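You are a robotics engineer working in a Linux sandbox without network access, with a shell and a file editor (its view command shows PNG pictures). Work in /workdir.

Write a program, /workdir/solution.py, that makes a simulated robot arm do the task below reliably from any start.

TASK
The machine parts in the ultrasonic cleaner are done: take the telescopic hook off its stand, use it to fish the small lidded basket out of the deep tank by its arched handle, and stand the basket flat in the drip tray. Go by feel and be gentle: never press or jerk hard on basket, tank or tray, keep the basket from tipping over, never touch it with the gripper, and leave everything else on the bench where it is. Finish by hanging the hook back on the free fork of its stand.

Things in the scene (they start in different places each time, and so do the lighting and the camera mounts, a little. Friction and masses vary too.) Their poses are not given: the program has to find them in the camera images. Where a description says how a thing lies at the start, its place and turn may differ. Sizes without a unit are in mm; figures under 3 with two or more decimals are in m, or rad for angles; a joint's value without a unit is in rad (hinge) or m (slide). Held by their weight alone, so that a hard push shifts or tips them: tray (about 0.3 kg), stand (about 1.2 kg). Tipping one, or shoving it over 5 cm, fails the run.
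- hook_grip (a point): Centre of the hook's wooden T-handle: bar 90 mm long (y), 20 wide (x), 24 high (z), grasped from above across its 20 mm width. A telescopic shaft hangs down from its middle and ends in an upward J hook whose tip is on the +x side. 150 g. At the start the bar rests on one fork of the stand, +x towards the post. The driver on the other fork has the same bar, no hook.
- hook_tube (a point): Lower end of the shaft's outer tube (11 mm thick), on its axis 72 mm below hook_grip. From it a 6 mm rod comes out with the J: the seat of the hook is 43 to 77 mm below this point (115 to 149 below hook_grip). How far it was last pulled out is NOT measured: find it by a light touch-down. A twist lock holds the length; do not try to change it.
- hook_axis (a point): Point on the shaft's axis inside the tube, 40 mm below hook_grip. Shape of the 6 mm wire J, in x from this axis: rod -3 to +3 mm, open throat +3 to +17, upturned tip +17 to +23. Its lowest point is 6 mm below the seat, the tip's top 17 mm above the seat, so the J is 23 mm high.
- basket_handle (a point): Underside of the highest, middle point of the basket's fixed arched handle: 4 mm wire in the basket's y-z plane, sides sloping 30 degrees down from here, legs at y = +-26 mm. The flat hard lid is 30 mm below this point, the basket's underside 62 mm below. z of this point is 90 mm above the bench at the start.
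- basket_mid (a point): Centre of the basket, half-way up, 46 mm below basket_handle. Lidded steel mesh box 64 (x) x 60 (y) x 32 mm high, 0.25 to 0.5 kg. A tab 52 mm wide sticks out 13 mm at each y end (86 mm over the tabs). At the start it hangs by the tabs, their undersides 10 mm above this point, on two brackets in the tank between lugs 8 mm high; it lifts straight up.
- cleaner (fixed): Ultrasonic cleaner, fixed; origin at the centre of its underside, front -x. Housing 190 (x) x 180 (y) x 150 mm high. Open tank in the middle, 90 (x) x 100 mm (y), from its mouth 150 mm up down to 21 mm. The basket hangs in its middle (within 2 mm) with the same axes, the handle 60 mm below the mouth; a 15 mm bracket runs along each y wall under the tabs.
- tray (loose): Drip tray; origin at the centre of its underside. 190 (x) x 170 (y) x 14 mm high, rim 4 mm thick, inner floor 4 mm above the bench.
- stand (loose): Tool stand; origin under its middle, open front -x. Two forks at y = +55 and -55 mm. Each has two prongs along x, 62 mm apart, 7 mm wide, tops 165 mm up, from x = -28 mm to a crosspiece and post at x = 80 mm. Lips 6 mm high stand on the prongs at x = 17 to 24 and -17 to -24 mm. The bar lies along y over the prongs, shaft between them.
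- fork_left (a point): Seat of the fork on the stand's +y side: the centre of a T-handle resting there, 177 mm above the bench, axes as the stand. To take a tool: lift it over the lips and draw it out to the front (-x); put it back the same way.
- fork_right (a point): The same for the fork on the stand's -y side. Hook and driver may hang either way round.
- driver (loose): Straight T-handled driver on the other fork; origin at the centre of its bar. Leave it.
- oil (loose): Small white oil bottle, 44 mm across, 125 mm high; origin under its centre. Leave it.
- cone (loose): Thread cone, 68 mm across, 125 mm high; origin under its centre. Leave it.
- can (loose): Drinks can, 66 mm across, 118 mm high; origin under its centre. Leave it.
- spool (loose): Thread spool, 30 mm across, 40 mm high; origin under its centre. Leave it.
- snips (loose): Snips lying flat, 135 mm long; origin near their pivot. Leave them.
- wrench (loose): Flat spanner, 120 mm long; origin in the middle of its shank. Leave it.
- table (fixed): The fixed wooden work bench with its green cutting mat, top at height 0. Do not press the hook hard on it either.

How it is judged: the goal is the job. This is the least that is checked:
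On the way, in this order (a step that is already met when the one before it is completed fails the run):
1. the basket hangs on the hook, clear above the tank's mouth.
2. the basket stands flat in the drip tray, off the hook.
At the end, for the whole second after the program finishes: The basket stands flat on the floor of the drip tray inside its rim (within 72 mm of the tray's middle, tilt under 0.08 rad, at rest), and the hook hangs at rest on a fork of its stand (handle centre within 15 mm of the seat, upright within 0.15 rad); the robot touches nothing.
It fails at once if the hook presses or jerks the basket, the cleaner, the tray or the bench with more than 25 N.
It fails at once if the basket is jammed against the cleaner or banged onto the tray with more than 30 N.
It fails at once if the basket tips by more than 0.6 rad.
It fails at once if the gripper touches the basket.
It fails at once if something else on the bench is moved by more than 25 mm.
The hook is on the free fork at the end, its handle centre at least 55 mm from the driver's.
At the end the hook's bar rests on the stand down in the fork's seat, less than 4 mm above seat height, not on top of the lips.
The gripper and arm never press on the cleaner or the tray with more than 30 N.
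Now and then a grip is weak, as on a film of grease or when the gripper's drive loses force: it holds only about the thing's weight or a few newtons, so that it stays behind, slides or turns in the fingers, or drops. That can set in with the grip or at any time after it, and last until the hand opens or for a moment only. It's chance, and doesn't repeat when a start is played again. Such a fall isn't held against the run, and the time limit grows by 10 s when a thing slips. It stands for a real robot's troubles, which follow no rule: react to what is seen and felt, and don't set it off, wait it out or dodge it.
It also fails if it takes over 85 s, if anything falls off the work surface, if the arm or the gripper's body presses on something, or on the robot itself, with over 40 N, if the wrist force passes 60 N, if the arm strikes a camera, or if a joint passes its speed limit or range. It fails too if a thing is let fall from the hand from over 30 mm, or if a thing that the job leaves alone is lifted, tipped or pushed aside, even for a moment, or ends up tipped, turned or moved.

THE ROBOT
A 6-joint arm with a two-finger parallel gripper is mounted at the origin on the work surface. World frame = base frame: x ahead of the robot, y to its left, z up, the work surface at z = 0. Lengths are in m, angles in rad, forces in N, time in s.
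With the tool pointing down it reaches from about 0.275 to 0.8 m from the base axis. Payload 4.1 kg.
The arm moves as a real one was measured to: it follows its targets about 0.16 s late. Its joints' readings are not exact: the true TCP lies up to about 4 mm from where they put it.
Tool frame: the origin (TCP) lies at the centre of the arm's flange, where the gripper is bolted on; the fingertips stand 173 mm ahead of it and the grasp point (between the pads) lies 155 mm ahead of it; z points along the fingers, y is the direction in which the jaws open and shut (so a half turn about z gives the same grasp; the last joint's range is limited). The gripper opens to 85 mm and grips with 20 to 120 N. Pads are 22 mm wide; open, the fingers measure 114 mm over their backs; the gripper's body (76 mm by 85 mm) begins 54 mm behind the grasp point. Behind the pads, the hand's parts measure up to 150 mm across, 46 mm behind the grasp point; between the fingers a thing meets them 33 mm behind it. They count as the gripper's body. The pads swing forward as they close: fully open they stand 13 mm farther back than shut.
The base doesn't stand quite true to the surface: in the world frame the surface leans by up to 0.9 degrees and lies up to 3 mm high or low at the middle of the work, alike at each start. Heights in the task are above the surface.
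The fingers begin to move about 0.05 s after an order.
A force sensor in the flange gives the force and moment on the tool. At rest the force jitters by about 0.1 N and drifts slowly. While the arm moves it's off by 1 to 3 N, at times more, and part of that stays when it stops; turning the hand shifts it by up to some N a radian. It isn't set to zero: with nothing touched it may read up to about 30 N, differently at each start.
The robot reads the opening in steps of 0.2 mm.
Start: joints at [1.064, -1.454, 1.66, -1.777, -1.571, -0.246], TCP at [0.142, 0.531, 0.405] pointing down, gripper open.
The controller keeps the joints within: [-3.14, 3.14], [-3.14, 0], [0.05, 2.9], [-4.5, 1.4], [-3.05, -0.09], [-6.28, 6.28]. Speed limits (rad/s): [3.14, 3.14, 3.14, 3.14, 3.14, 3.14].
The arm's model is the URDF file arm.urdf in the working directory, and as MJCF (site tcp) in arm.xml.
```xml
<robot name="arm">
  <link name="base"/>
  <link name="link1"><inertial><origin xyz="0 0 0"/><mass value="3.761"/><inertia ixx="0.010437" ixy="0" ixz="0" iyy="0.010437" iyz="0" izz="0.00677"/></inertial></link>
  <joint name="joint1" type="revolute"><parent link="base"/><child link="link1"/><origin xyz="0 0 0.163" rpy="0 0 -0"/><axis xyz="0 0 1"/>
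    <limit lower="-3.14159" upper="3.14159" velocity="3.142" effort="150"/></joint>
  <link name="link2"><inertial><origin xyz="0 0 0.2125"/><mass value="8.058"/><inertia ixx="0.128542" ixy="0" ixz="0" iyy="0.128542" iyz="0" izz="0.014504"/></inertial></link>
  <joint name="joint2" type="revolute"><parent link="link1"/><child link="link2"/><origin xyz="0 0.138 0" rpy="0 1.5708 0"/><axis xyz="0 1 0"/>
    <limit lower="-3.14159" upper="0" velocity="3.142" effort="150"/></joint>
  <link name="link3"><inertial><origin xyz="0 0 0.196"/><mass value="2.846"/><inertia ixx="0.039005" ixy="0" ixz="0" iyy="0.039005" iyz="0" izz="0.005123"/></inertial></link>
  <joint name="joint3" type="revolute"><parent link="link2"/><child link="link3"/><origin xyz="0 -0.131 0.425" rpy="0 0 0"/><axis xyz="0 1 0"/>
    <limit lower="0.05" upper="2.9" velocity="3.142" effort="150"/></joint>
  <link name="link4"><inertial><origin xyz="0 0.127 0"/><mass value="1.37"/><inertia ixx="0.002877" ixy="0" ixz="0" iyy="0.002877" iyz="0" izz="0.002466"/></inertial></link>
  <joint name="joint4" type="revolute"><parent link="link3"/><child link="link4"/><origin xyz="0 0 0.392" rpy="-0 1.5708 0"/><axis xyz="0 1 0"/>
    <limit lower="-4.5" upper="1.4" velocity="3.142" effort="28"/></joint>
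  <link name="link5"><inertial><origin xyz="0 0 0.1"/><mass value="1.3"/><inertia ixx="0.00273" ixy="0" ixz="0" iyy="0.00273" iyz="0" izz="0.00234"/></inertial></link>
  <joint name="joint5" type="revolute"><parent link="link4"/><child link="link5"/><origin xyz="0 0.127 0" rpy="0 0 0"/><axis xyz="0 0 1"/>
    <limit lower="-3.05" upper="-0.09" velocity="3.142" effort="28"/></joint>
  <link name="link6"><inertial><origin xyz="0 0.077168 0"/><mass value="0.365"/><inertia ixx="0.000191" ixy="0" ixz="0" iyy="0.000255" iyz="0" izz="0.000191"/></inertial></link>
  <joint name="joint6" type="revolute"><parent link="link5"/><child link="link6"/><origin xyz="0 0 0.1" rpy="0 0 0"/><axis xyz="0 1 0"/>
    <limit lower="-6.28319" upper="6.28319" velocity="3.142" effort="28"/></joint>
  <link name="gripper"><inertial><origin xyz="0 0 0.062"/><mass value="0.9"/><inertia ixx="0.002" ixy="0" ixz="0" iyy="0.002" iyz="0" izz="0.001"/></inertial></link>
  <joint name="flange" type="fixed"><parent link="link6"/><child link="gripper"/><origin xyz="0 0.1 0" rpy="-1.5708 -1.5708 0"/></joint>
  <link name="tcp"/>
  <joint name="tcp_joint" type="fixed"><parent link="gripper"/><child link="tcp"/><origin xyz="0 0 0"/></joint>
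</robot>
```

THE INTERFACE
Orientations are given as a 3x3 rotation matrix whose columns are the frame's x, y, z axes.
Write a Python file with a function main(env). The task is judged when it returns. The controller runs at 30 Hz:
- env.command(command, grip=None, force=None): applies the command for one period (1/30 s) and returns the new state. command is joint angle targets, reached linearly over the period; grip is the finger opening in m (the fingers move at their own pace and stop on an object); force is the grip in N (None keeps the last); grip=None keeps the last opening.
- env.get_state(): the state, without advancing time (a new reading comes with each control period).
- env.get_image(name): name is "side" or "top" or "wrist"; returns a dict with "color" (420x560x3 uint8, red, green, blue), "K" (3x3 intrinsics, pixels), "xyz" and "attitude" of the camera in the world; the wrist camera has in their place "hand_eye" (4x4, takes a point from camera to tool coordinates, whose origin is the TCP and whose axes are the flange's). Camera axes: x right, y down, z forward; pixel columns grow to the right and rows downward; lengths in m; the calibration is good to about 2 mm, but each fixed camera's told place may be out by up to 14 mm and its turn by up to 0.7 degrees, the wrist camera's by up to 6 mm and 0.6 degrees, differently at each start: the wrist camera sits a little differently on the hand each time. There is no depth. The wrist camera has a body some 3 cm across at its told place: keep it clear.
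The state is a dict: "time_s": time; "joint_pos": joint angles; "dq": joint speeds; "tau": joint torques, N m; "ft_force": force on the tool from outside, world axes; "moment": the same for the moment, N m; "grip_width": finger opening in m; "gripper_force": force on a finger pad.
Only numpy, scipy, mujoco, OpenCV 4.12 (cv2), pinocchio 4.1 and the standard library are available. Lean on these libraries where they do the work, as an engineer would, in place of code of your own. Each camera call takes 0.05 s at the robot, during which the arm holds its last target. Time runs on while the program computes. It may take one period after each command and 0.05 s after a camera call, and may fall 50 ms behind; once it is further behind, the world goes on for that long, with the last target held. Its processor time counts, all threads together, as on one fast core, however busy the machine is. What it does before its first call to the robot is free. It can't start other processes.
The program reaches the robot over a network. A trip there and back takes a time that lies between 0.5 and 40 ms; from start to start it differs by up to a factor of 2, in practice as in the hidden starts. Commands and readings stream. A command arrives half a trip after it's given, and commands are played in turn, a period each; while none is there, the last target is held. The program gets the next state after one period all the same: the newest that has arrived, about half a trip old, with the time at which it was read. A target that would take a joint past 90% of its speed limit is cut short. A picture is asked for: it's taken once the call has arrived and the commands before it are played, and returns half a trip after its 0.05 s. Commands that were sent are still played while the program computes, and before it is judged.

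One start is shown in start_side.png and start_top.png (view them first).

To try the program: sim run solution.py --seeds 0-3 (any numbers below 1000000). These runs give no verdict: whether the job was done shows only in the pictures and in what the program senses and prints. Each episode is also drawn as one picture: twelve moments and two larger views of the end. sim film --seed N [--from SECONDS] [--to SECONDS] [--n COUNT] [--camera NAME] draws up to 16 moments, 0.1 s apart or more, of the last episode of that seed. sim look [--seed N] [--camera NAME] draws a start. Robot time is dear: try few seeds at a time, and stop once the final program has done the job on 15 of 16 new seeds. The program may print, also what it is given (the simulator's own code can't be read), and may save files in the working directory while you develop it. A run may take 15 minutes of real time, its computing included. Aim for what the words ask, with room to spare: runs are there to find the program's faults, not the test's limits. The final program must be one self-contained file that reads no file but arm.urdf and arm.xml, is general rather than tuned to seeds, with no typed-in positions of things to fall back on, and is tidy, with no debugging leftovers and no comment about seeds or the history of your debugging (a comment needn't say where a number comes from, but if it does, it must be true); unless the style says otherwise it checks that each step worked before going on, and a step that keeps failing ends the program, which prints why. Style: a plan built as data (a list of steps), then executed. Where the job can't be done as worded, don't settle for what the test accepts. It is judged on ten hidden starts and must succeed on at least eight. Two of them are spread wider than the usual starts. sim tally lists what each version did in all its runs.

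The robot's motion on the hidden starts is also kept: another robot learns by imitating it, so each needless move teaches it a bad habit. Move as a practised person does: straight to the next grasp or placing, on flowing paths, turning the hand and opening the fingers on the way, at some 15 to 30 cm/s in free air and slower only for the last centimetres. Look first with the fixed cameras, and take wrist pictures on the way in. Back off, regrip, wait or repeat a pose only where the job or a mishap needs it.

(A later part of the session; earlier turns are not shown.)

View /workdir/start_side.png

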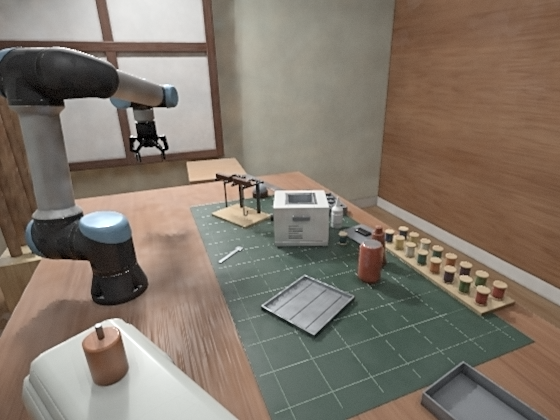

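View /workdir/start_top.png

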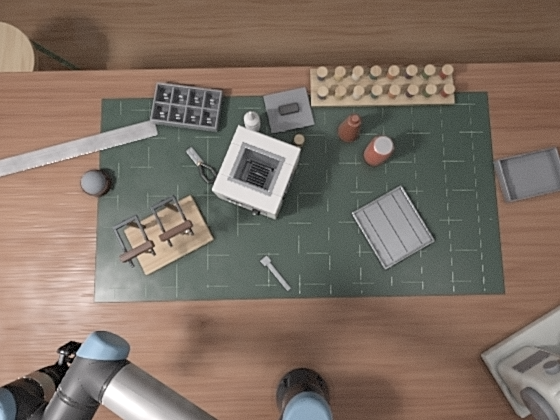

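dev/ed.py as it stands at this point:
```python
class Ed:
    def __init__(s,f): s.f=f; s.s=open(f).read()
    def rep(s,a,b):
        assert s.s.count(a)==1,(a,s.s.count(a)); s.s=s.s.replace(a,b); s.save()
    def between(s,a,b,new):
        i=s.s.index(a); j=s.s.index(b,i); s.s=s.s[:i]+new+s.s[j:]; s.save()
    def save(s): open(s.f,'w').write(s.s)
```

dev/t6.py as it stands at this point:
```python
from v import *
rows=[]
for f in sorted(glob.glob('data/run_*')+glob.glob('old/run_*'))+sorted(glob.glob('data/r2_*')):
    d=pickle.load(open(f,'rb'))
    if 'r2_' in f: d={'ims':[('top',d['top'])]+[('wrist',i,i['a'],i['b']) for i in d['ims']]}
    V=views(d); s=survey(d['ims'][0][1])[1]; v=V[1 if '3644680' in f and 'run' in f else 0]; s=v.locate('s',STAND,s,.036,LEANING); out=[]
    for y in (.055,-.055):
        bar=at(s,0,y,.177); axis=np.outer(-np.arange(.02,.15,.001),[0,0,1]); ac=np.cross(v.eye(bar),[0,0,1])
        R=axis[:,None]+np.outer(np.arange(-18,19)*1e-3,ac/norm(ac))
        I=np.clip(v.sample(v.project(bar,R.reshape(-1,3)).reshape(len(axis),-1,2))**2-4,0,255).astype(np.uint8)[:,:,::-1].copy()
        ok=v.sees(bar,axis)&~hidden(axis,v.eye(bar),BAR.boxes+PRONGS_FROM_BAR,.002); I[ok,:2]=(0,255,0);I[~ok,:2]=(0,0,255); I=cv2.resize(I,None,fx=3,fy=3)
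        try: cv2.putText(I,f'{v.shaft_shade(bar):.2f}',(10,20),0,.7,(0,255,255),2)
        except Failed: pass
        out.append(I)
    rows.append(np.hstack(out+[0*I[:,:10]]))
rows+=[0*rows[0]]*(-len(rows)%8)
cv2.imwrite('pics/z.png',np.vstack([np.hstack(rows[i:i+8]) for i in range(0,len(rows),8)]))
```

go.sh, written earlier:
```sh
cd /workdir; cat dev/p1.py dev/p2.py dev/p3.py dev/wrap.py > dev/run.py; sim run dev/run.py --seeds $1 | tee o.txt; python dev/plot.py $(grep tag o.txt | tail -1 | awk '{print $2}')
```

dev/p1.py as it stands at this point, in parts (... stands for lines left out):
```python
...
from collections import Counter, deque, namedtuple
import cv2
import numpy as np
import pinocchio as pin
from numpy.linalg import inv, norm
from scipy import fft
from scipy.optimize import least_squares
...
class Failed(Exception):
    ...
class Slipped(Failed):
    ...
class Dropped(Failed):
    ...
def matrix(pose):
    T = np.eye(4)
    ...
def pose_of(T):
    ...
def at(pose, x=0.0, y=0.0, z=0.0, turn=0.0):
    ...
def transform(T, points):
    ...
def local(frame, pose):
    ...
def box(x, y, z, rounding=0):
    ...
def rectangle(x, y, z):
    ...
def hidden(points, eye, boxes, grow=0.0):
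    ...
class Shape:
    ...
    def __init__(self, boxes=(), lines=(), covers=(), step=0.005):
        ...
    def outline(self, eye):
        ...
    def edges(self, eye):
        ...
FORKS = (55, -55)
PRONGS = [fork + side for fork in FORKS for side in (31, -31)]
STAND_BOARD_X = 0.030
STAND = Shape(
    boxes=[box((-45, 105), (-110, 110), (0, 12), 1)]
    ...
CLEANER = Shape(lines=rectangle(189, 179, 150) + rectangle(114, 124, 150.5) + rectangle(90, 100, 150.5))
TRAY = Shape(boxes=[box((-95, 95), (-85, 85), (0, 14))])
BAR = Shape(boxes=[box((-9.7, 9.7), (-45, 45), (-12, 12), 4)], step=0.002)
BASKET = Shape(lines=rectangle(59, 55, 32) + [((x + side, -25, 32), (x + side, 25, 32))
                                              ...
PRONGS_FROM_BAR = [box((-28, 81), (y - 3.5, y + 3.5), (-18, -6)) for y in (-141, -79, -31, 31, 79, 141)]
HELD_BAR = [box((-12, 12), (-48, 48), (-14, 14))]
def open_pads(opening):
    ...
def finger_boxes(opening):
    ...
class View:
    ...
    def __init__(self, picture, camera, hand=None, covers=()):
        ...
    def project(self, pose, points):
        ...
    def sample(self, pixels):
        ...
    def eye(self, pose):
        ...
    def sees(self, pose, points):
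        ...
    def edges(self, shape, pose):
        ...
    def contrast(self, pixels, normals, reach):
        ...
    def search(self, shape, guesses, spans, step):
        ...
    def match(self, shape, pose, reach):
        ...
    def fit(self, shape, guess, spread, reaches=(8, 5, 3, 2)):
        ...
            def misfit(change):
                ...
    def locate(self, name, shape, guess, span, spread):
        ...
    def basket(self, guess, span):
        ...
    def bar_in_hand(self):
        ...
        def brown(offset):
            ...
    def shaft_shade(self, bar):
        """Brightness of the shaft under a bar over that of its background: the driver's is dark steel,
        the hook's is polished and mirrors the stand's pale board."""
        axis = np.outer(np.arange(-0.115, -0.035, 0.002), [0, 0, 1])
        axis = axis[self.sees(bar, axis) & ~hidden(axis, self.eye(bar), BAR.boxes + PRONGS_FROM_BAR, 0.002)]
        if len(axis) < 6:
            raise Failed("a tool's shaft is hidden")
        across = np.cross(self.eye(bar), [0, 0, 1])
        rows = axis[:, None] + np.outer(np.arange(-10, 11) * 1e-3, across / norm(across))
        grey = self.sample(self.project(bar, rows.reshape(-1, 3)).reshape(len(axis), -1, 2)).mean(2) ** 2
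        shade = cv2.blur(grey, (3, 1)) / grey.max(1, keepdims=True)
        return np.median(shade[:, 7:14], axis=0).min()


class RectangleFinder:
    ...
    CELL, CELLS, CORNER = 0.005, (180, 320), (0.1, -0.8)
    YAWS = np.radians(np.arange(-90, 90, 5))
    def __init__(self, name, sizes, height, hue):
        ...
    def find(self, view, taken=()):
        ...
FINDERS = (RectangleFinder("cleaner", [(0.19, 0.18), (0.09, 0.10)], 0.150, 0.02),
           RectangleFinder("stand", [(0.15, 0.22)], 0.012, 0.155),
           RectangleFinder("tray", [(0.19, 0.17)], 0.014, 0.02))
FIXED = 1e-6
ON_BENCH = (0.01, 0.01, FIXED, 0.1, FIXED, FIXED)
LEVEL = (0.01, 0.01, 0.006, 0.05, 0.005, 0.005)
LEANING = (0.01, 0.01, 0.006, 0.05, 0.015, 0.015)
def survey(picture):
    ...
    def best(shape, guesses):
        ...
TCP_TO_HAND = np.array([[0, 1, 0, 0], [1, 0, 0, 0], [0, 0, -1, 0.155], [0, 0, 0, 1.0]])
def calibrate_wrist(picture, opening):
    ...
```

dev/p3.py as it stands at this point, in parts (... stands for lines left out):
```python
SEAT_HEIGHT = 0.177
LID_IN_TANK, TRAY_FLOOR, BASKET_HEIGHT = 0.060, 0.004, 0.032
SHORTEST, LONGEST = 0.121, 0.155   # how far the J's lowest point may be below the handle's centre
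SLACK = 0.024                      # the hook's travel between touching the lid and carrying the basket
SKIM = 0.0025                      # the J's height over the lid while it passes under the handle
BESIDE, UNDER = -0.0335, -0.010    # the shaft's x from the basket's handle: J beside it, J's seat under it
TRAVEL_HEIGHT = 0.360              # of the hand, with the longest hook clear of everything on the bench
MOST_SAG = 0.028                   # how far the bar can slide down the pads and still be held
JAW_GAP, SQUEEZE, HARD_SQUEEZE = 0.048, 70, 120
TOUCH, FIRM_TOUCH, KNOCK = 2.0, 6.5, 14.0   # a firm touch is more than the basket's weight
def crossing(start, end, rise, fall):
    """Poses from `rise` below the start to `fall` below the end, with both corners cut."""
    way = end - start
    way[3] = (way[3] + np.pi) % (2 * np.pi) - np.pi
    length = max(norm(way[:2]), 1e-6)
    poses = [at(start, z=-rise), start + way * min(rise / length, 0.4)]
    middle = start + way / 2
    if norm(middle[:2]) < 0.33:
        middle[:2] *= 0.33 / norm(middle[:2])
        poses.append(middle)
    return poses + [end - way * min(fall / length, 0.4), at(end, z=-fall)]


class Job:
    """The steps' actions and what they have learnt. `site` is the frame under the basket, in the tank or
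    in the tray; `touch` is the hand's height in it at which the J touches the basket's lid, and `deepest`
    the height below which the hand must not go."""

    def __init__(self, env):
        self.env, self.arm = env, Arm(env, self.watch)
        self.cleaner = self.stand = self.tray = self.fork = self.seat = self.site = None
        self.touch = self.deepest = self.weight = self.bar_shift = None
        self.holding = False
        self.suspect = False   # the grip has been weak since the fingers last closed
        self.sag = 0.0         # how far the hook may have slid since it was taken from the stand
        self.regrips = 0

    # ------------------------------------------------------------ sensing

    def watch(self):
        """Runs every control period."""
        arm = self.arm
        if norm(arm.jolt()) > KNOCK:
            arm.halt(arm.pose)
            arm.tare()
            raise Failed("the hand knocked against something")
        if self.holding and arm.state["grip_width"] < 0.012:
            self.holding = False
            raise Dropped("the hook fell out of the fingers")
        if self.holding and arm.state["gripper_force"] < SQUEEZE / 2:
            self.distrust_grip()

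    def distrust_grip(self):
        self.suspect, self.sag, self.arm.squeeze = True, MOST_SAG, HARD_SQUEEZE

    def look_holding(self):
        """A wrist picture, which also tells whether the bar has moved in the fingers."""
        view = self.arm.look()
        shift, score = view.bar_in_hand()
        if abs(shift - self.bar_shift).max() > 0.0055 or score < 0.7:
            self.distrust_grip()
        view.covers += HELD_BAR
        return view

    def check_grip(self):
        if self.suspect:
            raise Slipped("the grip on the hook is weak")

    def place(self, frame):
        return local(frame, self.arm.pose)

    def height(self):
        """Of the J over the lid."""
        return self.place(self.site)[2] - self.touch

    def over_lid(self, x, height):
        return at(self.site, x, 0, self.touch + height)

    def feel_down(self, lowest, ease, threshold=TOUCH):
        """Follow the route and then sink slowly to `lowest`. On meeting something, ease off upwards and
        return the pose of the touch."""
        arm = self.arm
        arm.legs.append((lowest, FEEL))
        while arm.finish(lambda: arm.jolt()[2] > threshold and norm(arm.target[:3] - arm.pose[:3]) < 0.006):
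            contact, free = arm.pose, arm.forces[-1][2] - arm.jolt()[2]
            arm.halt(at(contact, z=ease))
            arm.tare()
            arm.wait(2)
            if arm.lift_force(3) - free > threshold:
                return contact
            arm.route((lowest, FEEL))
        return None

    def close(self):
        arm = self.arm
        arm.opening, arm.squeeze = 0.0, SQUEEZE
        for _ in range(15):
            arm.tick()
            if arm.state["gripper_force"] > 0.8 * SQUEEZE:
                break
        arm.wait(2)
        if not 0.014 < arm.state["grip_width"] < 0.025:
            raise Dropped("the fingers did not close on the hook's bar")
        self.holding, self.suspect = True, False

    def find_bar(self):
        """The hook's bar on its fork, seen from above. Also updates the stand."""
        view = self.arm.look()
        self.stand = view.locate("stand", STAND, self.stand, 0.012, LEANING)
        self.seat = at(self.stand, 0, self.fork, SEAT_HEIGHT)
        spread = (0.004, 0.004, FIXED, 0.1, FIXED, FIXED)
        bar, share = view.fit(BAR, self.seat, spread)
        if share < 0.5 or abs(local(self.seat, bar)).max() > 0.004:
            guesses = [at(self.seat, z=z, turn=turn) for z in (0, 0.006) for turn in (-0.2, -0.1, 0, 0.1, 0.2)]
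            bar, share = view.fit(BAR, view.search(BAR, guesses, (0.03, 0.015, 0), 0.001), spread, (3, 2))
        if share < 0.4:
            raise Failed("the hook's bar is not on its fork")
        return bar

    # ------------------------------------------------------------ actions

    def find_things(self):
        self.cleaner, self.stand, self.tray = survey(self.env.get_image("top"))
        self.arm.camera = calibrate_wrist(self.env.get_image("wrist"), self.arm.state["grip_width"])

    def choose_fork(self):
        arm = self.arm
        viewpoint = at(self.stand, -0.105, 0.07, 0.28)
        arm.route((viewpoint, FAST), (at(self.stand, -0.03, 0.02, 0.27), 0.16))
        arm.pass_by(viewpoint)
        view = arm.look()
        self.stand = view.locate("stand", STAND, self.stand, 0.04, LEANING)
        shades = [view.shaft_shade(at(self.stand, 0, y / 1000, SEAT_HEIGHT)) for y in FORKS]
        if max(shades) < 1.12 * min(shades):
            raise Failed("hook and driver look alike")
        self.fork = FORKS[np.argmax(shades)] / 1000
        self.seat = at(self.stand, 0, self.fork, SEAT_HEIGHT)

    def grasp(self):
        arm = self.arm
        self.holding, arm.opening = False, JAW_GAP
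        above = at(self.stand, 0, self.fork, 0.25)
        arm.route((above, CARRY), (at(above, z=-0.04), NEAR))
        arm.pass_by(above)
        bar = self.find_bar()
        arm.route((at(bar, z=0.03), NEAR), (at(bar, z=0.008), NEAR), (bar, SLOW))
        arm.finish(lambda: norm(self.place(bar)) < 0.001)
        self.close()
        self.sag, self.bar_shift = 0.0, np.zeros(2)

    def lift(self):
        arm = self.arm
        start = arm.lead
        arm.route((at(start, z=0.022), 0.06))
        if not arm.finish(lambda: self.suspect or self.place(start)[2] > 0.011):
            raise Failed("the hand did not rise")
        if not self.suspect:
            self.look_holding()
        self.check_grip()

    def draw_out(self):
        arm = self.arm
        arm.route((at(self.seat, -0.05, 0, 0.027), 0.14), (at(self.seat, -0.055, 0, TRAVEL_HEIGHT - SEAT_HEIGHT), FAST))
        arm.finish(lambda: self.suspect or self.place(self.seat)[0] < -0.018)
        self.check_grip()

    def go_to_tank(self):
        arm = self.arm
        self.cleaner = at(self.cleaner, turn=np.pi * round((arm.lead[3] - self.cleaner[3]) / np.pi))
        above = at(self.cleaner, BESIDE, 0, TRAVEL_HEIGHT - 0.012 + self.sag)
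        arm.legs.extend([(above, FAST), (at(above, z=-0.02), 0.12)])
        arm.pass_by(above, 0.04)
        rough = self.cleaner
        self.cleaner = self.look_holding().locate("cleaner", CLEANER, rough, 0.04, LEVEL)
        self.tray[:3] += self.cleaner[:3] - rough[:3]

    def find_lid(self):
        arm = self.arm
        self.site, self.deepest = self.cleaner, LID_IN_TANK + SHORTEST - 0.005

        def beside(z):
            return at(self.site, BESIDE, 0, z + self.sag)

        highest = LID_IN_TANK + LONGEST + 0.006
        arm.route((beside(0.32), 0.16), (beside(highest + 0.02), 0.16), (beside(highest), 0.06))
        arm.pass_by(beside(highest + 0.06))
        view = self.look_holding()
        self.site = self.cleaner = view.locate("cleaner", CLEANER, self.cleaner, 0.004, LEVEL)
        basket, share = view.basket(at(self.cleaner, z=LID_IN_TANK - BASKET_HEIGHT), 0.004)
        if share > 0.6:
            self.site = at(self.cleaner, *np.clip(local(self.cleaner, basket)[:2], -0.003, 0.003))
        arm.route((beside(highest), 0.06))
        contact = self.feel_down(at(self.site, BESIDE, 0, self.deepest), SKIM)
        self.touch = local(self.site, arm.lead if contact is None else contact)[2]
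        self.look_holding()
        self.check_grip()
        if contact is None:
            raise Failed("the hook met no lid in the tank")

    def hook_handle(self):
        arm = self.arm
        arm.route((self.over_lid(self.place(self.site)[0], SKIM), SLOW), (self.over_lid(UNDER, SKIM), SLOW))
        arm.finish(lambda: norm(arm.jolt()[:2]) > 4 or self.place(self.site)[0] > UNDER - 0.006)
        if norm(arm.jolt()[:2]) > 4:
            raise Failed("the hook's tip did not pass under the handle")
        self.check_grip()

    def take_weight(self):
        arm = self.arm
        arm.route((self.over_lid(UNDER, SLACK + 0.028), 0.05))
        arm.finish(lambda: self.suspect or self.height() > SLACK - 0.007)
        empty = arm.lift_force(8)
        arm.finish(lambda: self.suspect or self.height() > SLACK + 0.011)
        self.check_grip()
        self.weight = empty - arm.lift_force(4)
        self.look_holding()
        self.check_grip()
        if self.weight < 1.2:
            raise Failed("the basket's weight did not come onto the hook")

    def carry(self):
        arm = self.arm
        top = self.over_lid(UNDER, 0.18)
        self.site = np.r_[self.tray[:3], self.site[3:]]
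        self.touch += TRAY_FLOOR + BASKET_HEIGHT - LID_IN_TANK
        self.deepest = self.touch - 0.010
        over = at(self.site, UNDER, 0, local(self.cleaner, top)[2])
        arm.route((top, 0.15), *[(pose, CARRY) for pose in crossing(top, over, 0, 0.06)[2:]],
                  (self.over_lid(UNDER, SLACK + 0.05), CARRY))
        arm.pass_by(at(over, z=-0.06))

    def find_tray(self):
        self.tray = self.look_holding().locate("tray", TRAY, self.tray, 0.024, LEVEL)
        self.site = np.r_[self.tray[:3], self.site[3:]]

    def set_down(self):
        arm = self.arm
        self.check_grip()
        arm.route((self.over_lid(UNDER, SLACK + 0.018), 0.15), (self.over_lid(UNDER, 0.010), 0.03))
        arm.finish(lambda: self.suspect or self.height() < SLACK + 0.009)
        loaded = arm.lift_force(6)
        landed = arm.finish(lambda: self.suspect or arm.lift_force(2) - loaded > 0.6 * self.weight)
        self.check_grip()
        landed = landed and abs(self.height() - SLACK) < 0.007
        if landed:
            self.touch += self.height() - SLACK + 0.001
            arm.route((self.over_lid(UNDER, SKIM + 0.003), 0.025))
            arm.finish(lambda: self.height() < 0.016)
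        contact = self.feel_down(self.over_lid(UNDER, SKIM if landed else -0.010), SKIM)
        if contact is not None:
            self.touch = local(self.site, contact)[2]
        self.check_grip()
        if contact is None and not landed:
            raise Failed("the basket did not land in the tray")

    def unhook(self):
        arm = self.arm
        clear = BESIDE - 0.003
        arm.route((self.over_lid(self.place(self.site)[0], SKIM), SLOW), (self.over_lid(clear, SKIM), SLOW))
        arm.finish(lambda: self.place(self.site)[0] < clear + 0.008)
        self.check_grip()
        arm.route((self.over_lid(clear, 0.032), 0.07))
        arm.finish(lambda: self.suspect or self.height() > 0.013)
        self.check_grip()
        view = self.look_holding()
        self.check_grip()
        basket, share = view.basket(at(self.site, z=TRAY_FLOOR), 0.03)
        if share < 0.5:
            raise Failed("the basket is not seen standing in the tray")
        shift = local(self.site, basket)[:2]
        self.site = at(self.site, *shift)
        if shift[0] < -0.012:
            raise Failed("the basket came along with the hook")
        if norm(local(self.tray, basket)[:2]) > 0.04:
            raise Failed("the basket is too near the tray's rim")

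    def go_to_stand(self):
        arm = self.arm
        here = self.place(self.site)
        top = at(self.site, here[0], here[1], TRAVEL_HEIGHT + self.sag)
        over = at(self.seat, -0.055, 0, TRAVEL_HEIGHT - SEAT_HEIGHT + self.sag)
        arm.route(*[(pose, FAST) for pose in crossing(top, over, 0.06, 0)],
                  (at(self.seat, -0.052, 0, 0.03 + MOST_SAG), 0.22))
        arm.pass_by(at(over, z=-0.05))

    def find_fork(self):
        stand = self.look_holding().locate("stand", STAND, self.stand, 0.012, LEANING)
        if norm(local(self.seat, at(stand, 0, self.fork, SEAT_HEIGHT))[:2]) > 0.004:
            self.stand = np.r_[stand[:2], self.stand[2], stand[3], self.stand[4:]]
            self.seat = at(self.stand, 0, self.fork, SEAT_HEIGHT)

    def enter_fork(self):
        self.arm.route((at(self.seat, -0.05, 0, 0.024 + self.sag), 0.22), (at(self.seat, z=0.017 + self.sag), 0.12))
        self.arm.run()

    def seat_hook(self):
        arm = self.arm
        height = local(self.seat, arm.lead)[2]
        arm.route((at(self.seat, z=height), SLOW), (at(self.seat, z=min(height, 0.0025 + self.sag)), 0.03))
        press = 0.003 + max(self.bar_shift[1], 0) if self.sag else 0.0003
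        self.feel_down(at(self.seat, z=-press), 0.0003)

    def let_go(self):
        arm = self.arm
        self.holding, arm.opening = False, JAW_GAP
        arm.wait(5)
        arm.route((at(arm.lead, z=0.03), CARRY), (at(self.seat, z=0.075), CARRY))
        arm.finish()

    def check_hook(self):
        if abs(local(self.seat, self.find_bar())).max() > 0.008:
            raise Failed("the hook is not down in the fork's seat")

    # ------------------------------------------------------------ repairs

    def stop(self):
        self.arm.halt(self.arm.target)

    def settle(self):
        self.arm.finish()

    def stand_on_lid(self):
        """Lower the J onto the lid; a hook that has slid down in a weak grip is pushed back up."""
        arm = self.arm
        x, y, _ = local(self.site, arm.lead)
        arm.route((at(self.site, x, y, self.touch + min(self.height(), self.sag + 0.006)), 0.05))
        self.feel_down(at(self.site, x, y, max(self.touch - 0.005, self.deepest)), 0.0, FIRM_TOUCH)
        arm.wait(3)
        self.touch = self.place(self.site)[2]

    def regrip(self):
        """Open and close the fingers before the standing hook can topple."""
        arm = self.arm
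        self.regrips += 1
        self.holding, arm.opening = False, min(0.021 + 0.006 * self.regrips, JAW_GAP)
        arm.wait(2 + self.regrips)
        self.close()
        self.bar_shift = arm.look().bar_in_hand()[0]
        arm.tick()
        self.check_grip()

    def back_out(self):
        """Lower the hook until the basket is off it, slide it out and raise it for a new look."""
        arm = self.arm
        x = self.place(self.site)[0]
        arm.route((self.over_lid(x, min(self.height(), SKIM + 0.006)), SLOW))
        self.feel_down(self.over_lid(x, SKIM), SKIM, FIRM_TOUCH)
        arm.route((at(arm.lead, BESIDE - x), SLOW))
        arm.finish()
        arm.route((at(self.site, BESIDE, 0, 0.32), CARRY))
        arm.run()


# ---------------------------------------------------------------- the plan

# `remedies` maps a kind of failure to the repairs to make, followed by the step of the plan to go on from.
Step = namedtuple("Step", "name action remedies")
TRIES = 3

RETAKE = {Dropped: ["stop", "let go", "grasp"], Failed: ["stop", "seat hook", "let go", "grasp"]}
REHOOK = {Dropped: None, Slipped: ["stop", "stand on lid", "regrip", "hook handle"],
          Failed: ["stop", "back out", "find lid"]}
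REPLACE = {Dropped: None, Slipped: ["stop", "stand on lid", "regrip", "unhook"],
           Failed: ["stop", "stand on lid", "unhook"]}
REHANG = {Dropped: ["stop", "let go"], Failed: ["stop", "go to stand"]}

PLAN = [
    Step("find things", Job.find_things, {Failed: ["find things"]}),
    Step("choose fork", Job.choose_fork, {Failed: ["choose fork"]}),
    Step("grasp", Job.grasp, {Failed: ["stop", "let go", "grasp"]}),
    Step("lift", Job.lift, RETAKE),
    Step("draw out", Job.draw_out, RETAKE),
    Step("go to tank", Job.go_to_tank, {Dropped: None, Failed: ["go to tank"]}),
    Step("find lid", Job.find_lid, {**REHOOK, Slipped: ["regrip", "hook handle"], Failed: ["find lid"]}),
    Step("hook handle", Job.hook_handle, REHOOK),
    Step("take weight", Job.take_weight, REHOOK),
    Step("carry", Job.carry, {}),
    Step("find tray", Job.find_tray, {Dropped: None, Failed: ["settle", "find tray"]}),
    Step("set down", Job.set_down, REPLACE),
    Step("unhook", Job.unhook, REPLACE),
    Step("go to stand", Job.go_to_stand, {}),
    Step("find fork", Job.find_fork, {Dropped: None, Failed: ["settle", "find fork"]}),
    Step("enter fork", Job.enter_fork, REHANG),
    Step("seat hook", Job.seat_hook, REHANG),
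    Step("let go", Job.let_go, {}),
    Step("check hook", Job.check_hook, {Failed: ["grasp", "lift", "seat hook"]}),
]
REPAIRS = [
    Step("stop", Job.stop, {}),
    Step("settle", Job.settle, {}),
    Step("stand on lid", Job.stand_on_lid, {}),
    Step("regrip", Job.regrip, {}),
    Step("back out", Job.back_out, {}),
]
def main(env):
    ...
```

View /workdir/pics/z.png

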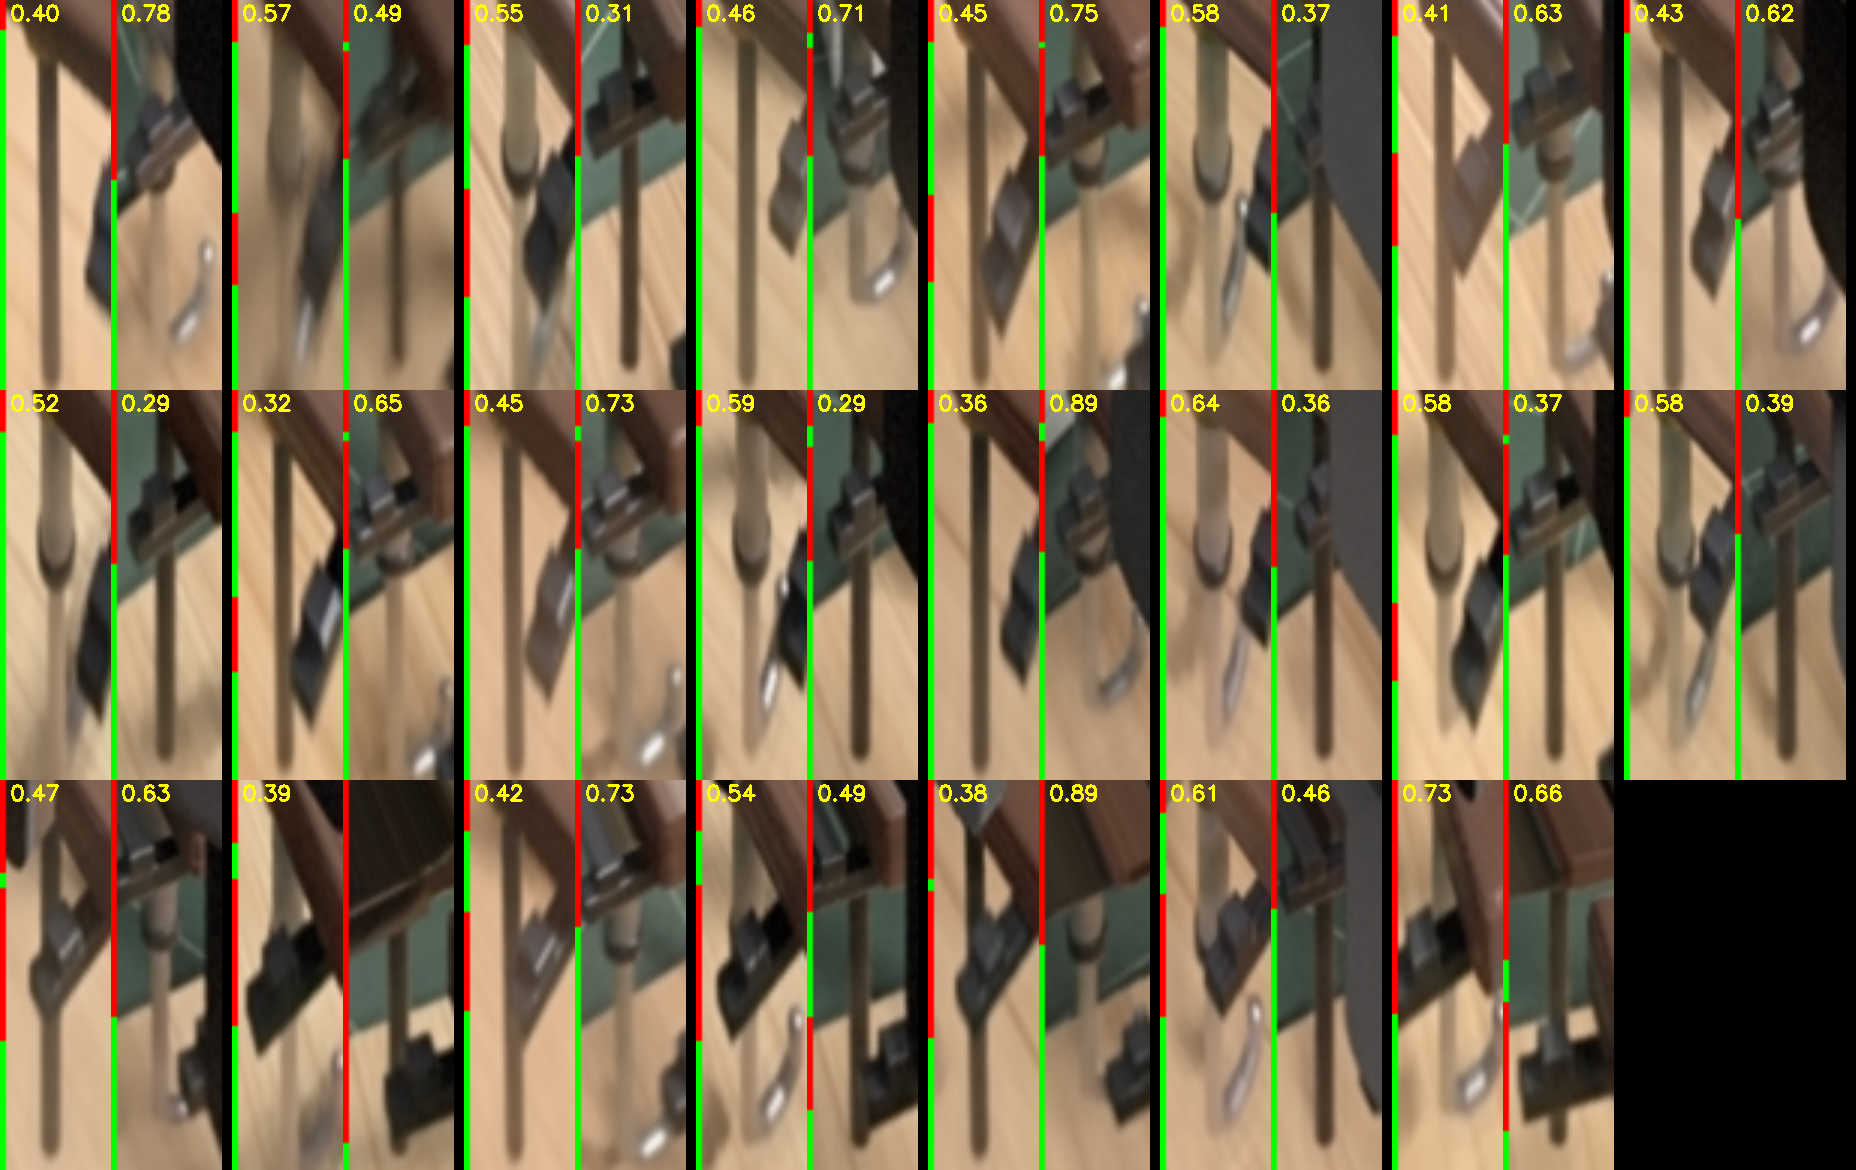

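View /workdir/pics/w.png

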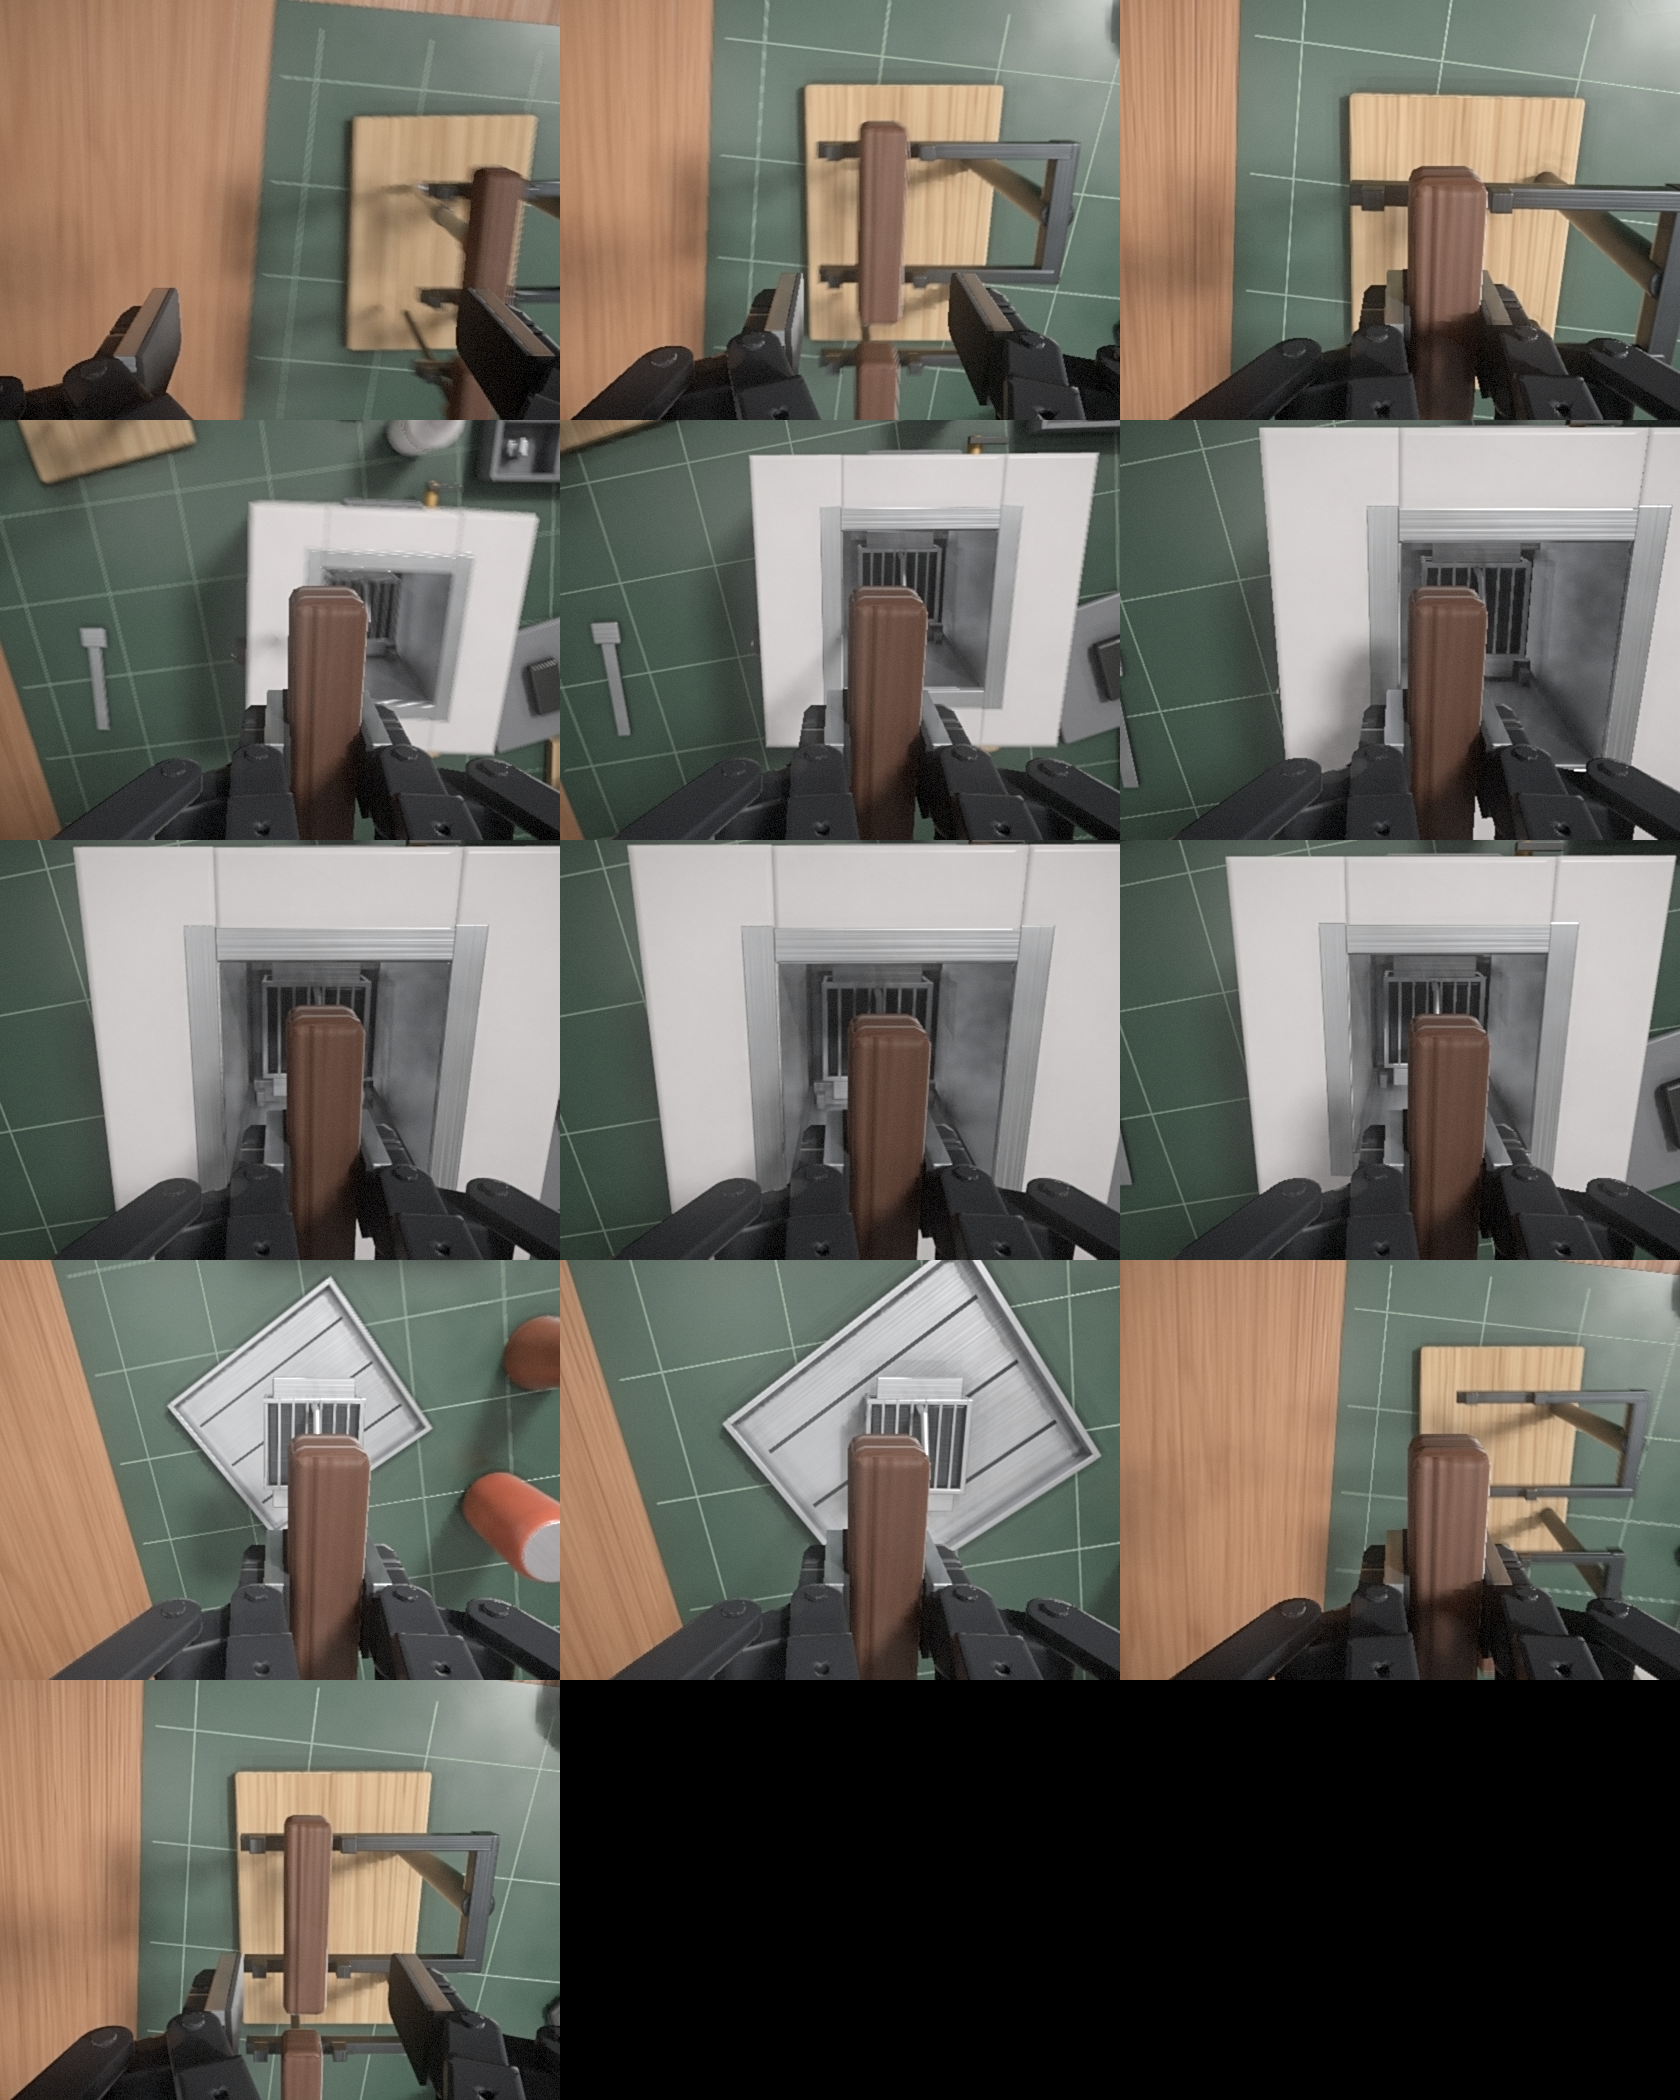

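```bash
cd /workdir; python - <<'E'
import sys; sys.path.insert(0,'dev'); from ed import Ed
e=Ed('dev/p1.py')
e.rep("np.arange(-0.115, -0.035, 0.002)","np.arange(-0.136, -0.088, 0.001)")
e.rep("if len(axis) < 6:","if len(axis) < 10:")
e.rep("Brightness of the shaft under a bar over","Brightness of the rod's lower end under a bar over")
e.rep("return np.median(shade[:, 7:14], axis=0).min()","return np.median(shade[:, 7:14], axis=0).min()")
e=Ed('dev/p3.py')
e.rep('''        arm.route((viewpoint, FAST), (at(self.stand, -0.03, 0.02, 0.27), 0.16))
        arm.pass_by(viewpoint)''','''        way = viewpoint - arm.lead
        arm.route((viewpoint - way * min(0.03 / max(norm(way[:3]), 1e-6), 0.5), FAST), (viewpoint, 0.15),
                  (at(self.stand, -0.03, 0.02, 0.27), 0.13))
        arm.pass_by(viewpoint, 0.008)''')
e.rep("1.12 * min(shades)","1.2 * min(shades)")
e.rep("arm.pass_by(above, 0.04)","arm.pass_by(above, 0.025)")
e.rep("(at(above, z=-0.02), 0.12)","(at(above, z=-0.025), 0.10)")
e.rep("(beside(0.32), 0.16)","(beside(0.318), 0.16)")
E
python dev/t6.py
```

View /workdir/pics/z.png

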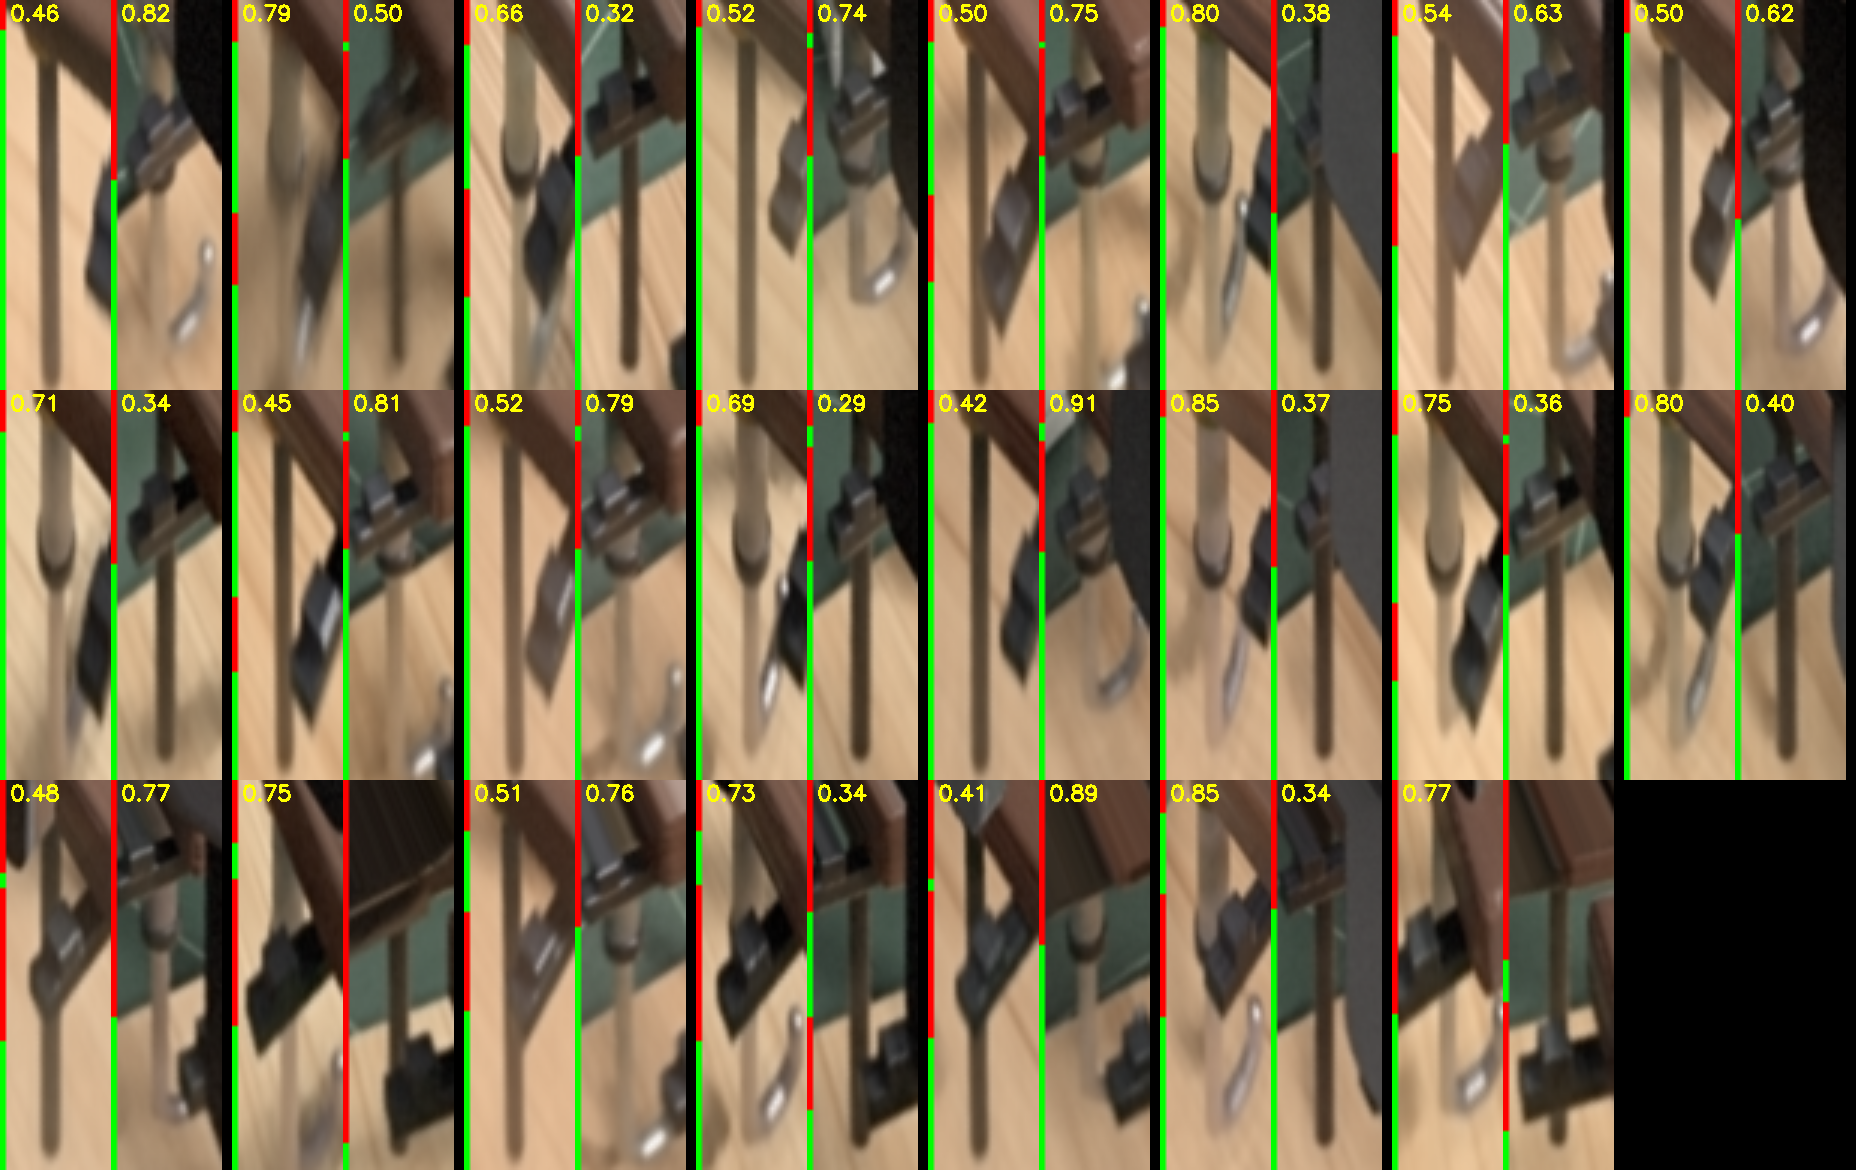

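```bash
cd /workdir; python - <<'E'
import sys; sys.path.insert(0,'dev'); from ed import Ed
e=Ed('dev/p3.py')
e.between("        shades = [view","        self.seat = at(self.stand",'''        left, right = (view.shaft_shade(at(self.stand, 0, y / 1000, SEAT_HEIGHT)) for y in FORKS)
        left -= 0.1   # the nearer rod is seen more steeply and mirrors more of the board
        if abs(left - right) < 0.07:
            raise Failed("hook and driver look alike")
        self.fork = FORKS[0 if left > right else 1] / 1000
''')
E
t(){ echo "{\"step\":\"$2\",\"after\":$3,\"dur\":$4,\"grip\":$5}" > dev/fault.json; echo "== $*"; bash dev/go.sh $1; cp pics/p.png pics/p$1.png; }
t 16 lift 0.1 99 0.0204; t 17 "draw out" 0.3 99 0.0204; t 18 "set down" 1.5 99 0.0204; t 19 "enter fork" 0.9 0.3 0.0204; t 20 "take weight" 0.6 99 0.0204
```

```text
== 16 lift 0.1 99 0.0204
seed 16: stopped at 3.70 s: the force at the wrist passed 60 N (3.7 s, 0.07 s of it while the program computed)
  peaks : {'wrist_N': 60.16, 'joint_speed': 0.52}
    grasp: the hand knocked against something
    let go: the hand knocked against something
    let go: the hand knocked against something
    91 63 89 78 97 100 73 s0.52 s0.73 73 36 60 1
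    tag 3669663
1 run
== 17 draw out 0.3 99 0.0204
seed 17: ran (35.63 s, 0.07 s of it while the program computed)
  peaks : {'wrist_N': 6.61, 'joint_speed': 0.24}
    draw out: the grip on the hook is weak
    The basket stands in the tray and the hook is back on its fork.
    98 43 93 79 100 92 98 s0.70 s0.37 92 85 h(0,0,1.4) 96 82 h(0,1,1.4) h(0,-1,1.3) 99 h(0,-1,1.5) 99 73 b(0.3,-0.8) h(0,-1,1.4) h(0,-1,1.4) h(0,-1,1.4) 100 h(0,0,1.4) 98 b(-0.1,-0.9) h(0,1,1.5) 92 96 85 1
    tag 3954490
1 run
== 18 set down 1.5 99 0.0204
seed 18: ran (34.5 s, 0.08 s of it while the program computed)
  peaks : {'wrist_N': 6.36, 'joint_speed': 0.27}
    set down: the grip on the hook is weak
    The basket stands in the tray and the hook is back on its fork.
    94 60 82 71 99 90 94 s0.84 s0.31 88 87 h(-1,0,1.3) h(1,3,1.3) 80 h(1,2,1.2) 89 72 b(1.7,-0.9) h(0,-1,1.2) h(0,0,1.2) h(0,0,1.3) 100 h(-6,9,1.2) h(-6,9,1.2) 92 b(-1.2,-0.9) h(-5,10,1.4) 79 90 75 1
    tag 3848516
1 run
== 19 enter fork 0.9 0.3 0.0204
seed 19: ran (27.48 s, 0.1 s of it while the program computed)
  peaks : {'wrist_N': 7.18, 'joint_speed': 0.43}
    choose fork: a tool's shaft is hidden
    The basket stands in the tray and the hook is back on its fork.
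    100 63 90 75 100 92 97 95 s0.75 s0.40 95 61 h(-1,-1,1.4) h(0,1,1.3) 81 h(0,1,1.4) 99 70 b(1.5,1.3) h(0,2,1.4) h(0,1,1.4) h(0,1,1.4) 96 h(0,1,1.2) 92 b(-1.6,-1.2) h(-1,-1,1.2) 83 96 91 1
    tag 3995398
1 run
== 20 take weight 0.6 99 0.0204
seed 20: ran (23.38 s, 0.07 s of it while the program computed)
  peaks : {'wrist_N': 2.99, 'joint_speed': 0.26}
    find lid: the grip on the hook is weak
    take weight: the grip on the hook is weak
    regrip: the fingers did not close on the hook's bar
    Giving up at the step 'take weight'.
    88 59 89 72 100 98 92 s0.47 s0.79 85 84 h(-1,0,1.0) h(0,-1,1.2) 84 h(0,-1,1.1) 86 80 b(1.6,-4.4) h(0,-1,1.1) h(0,-4,1.1) 1
    WEAK [ 4.4  22.07] 28.1 grasp
    tag 3944407
1 run
```

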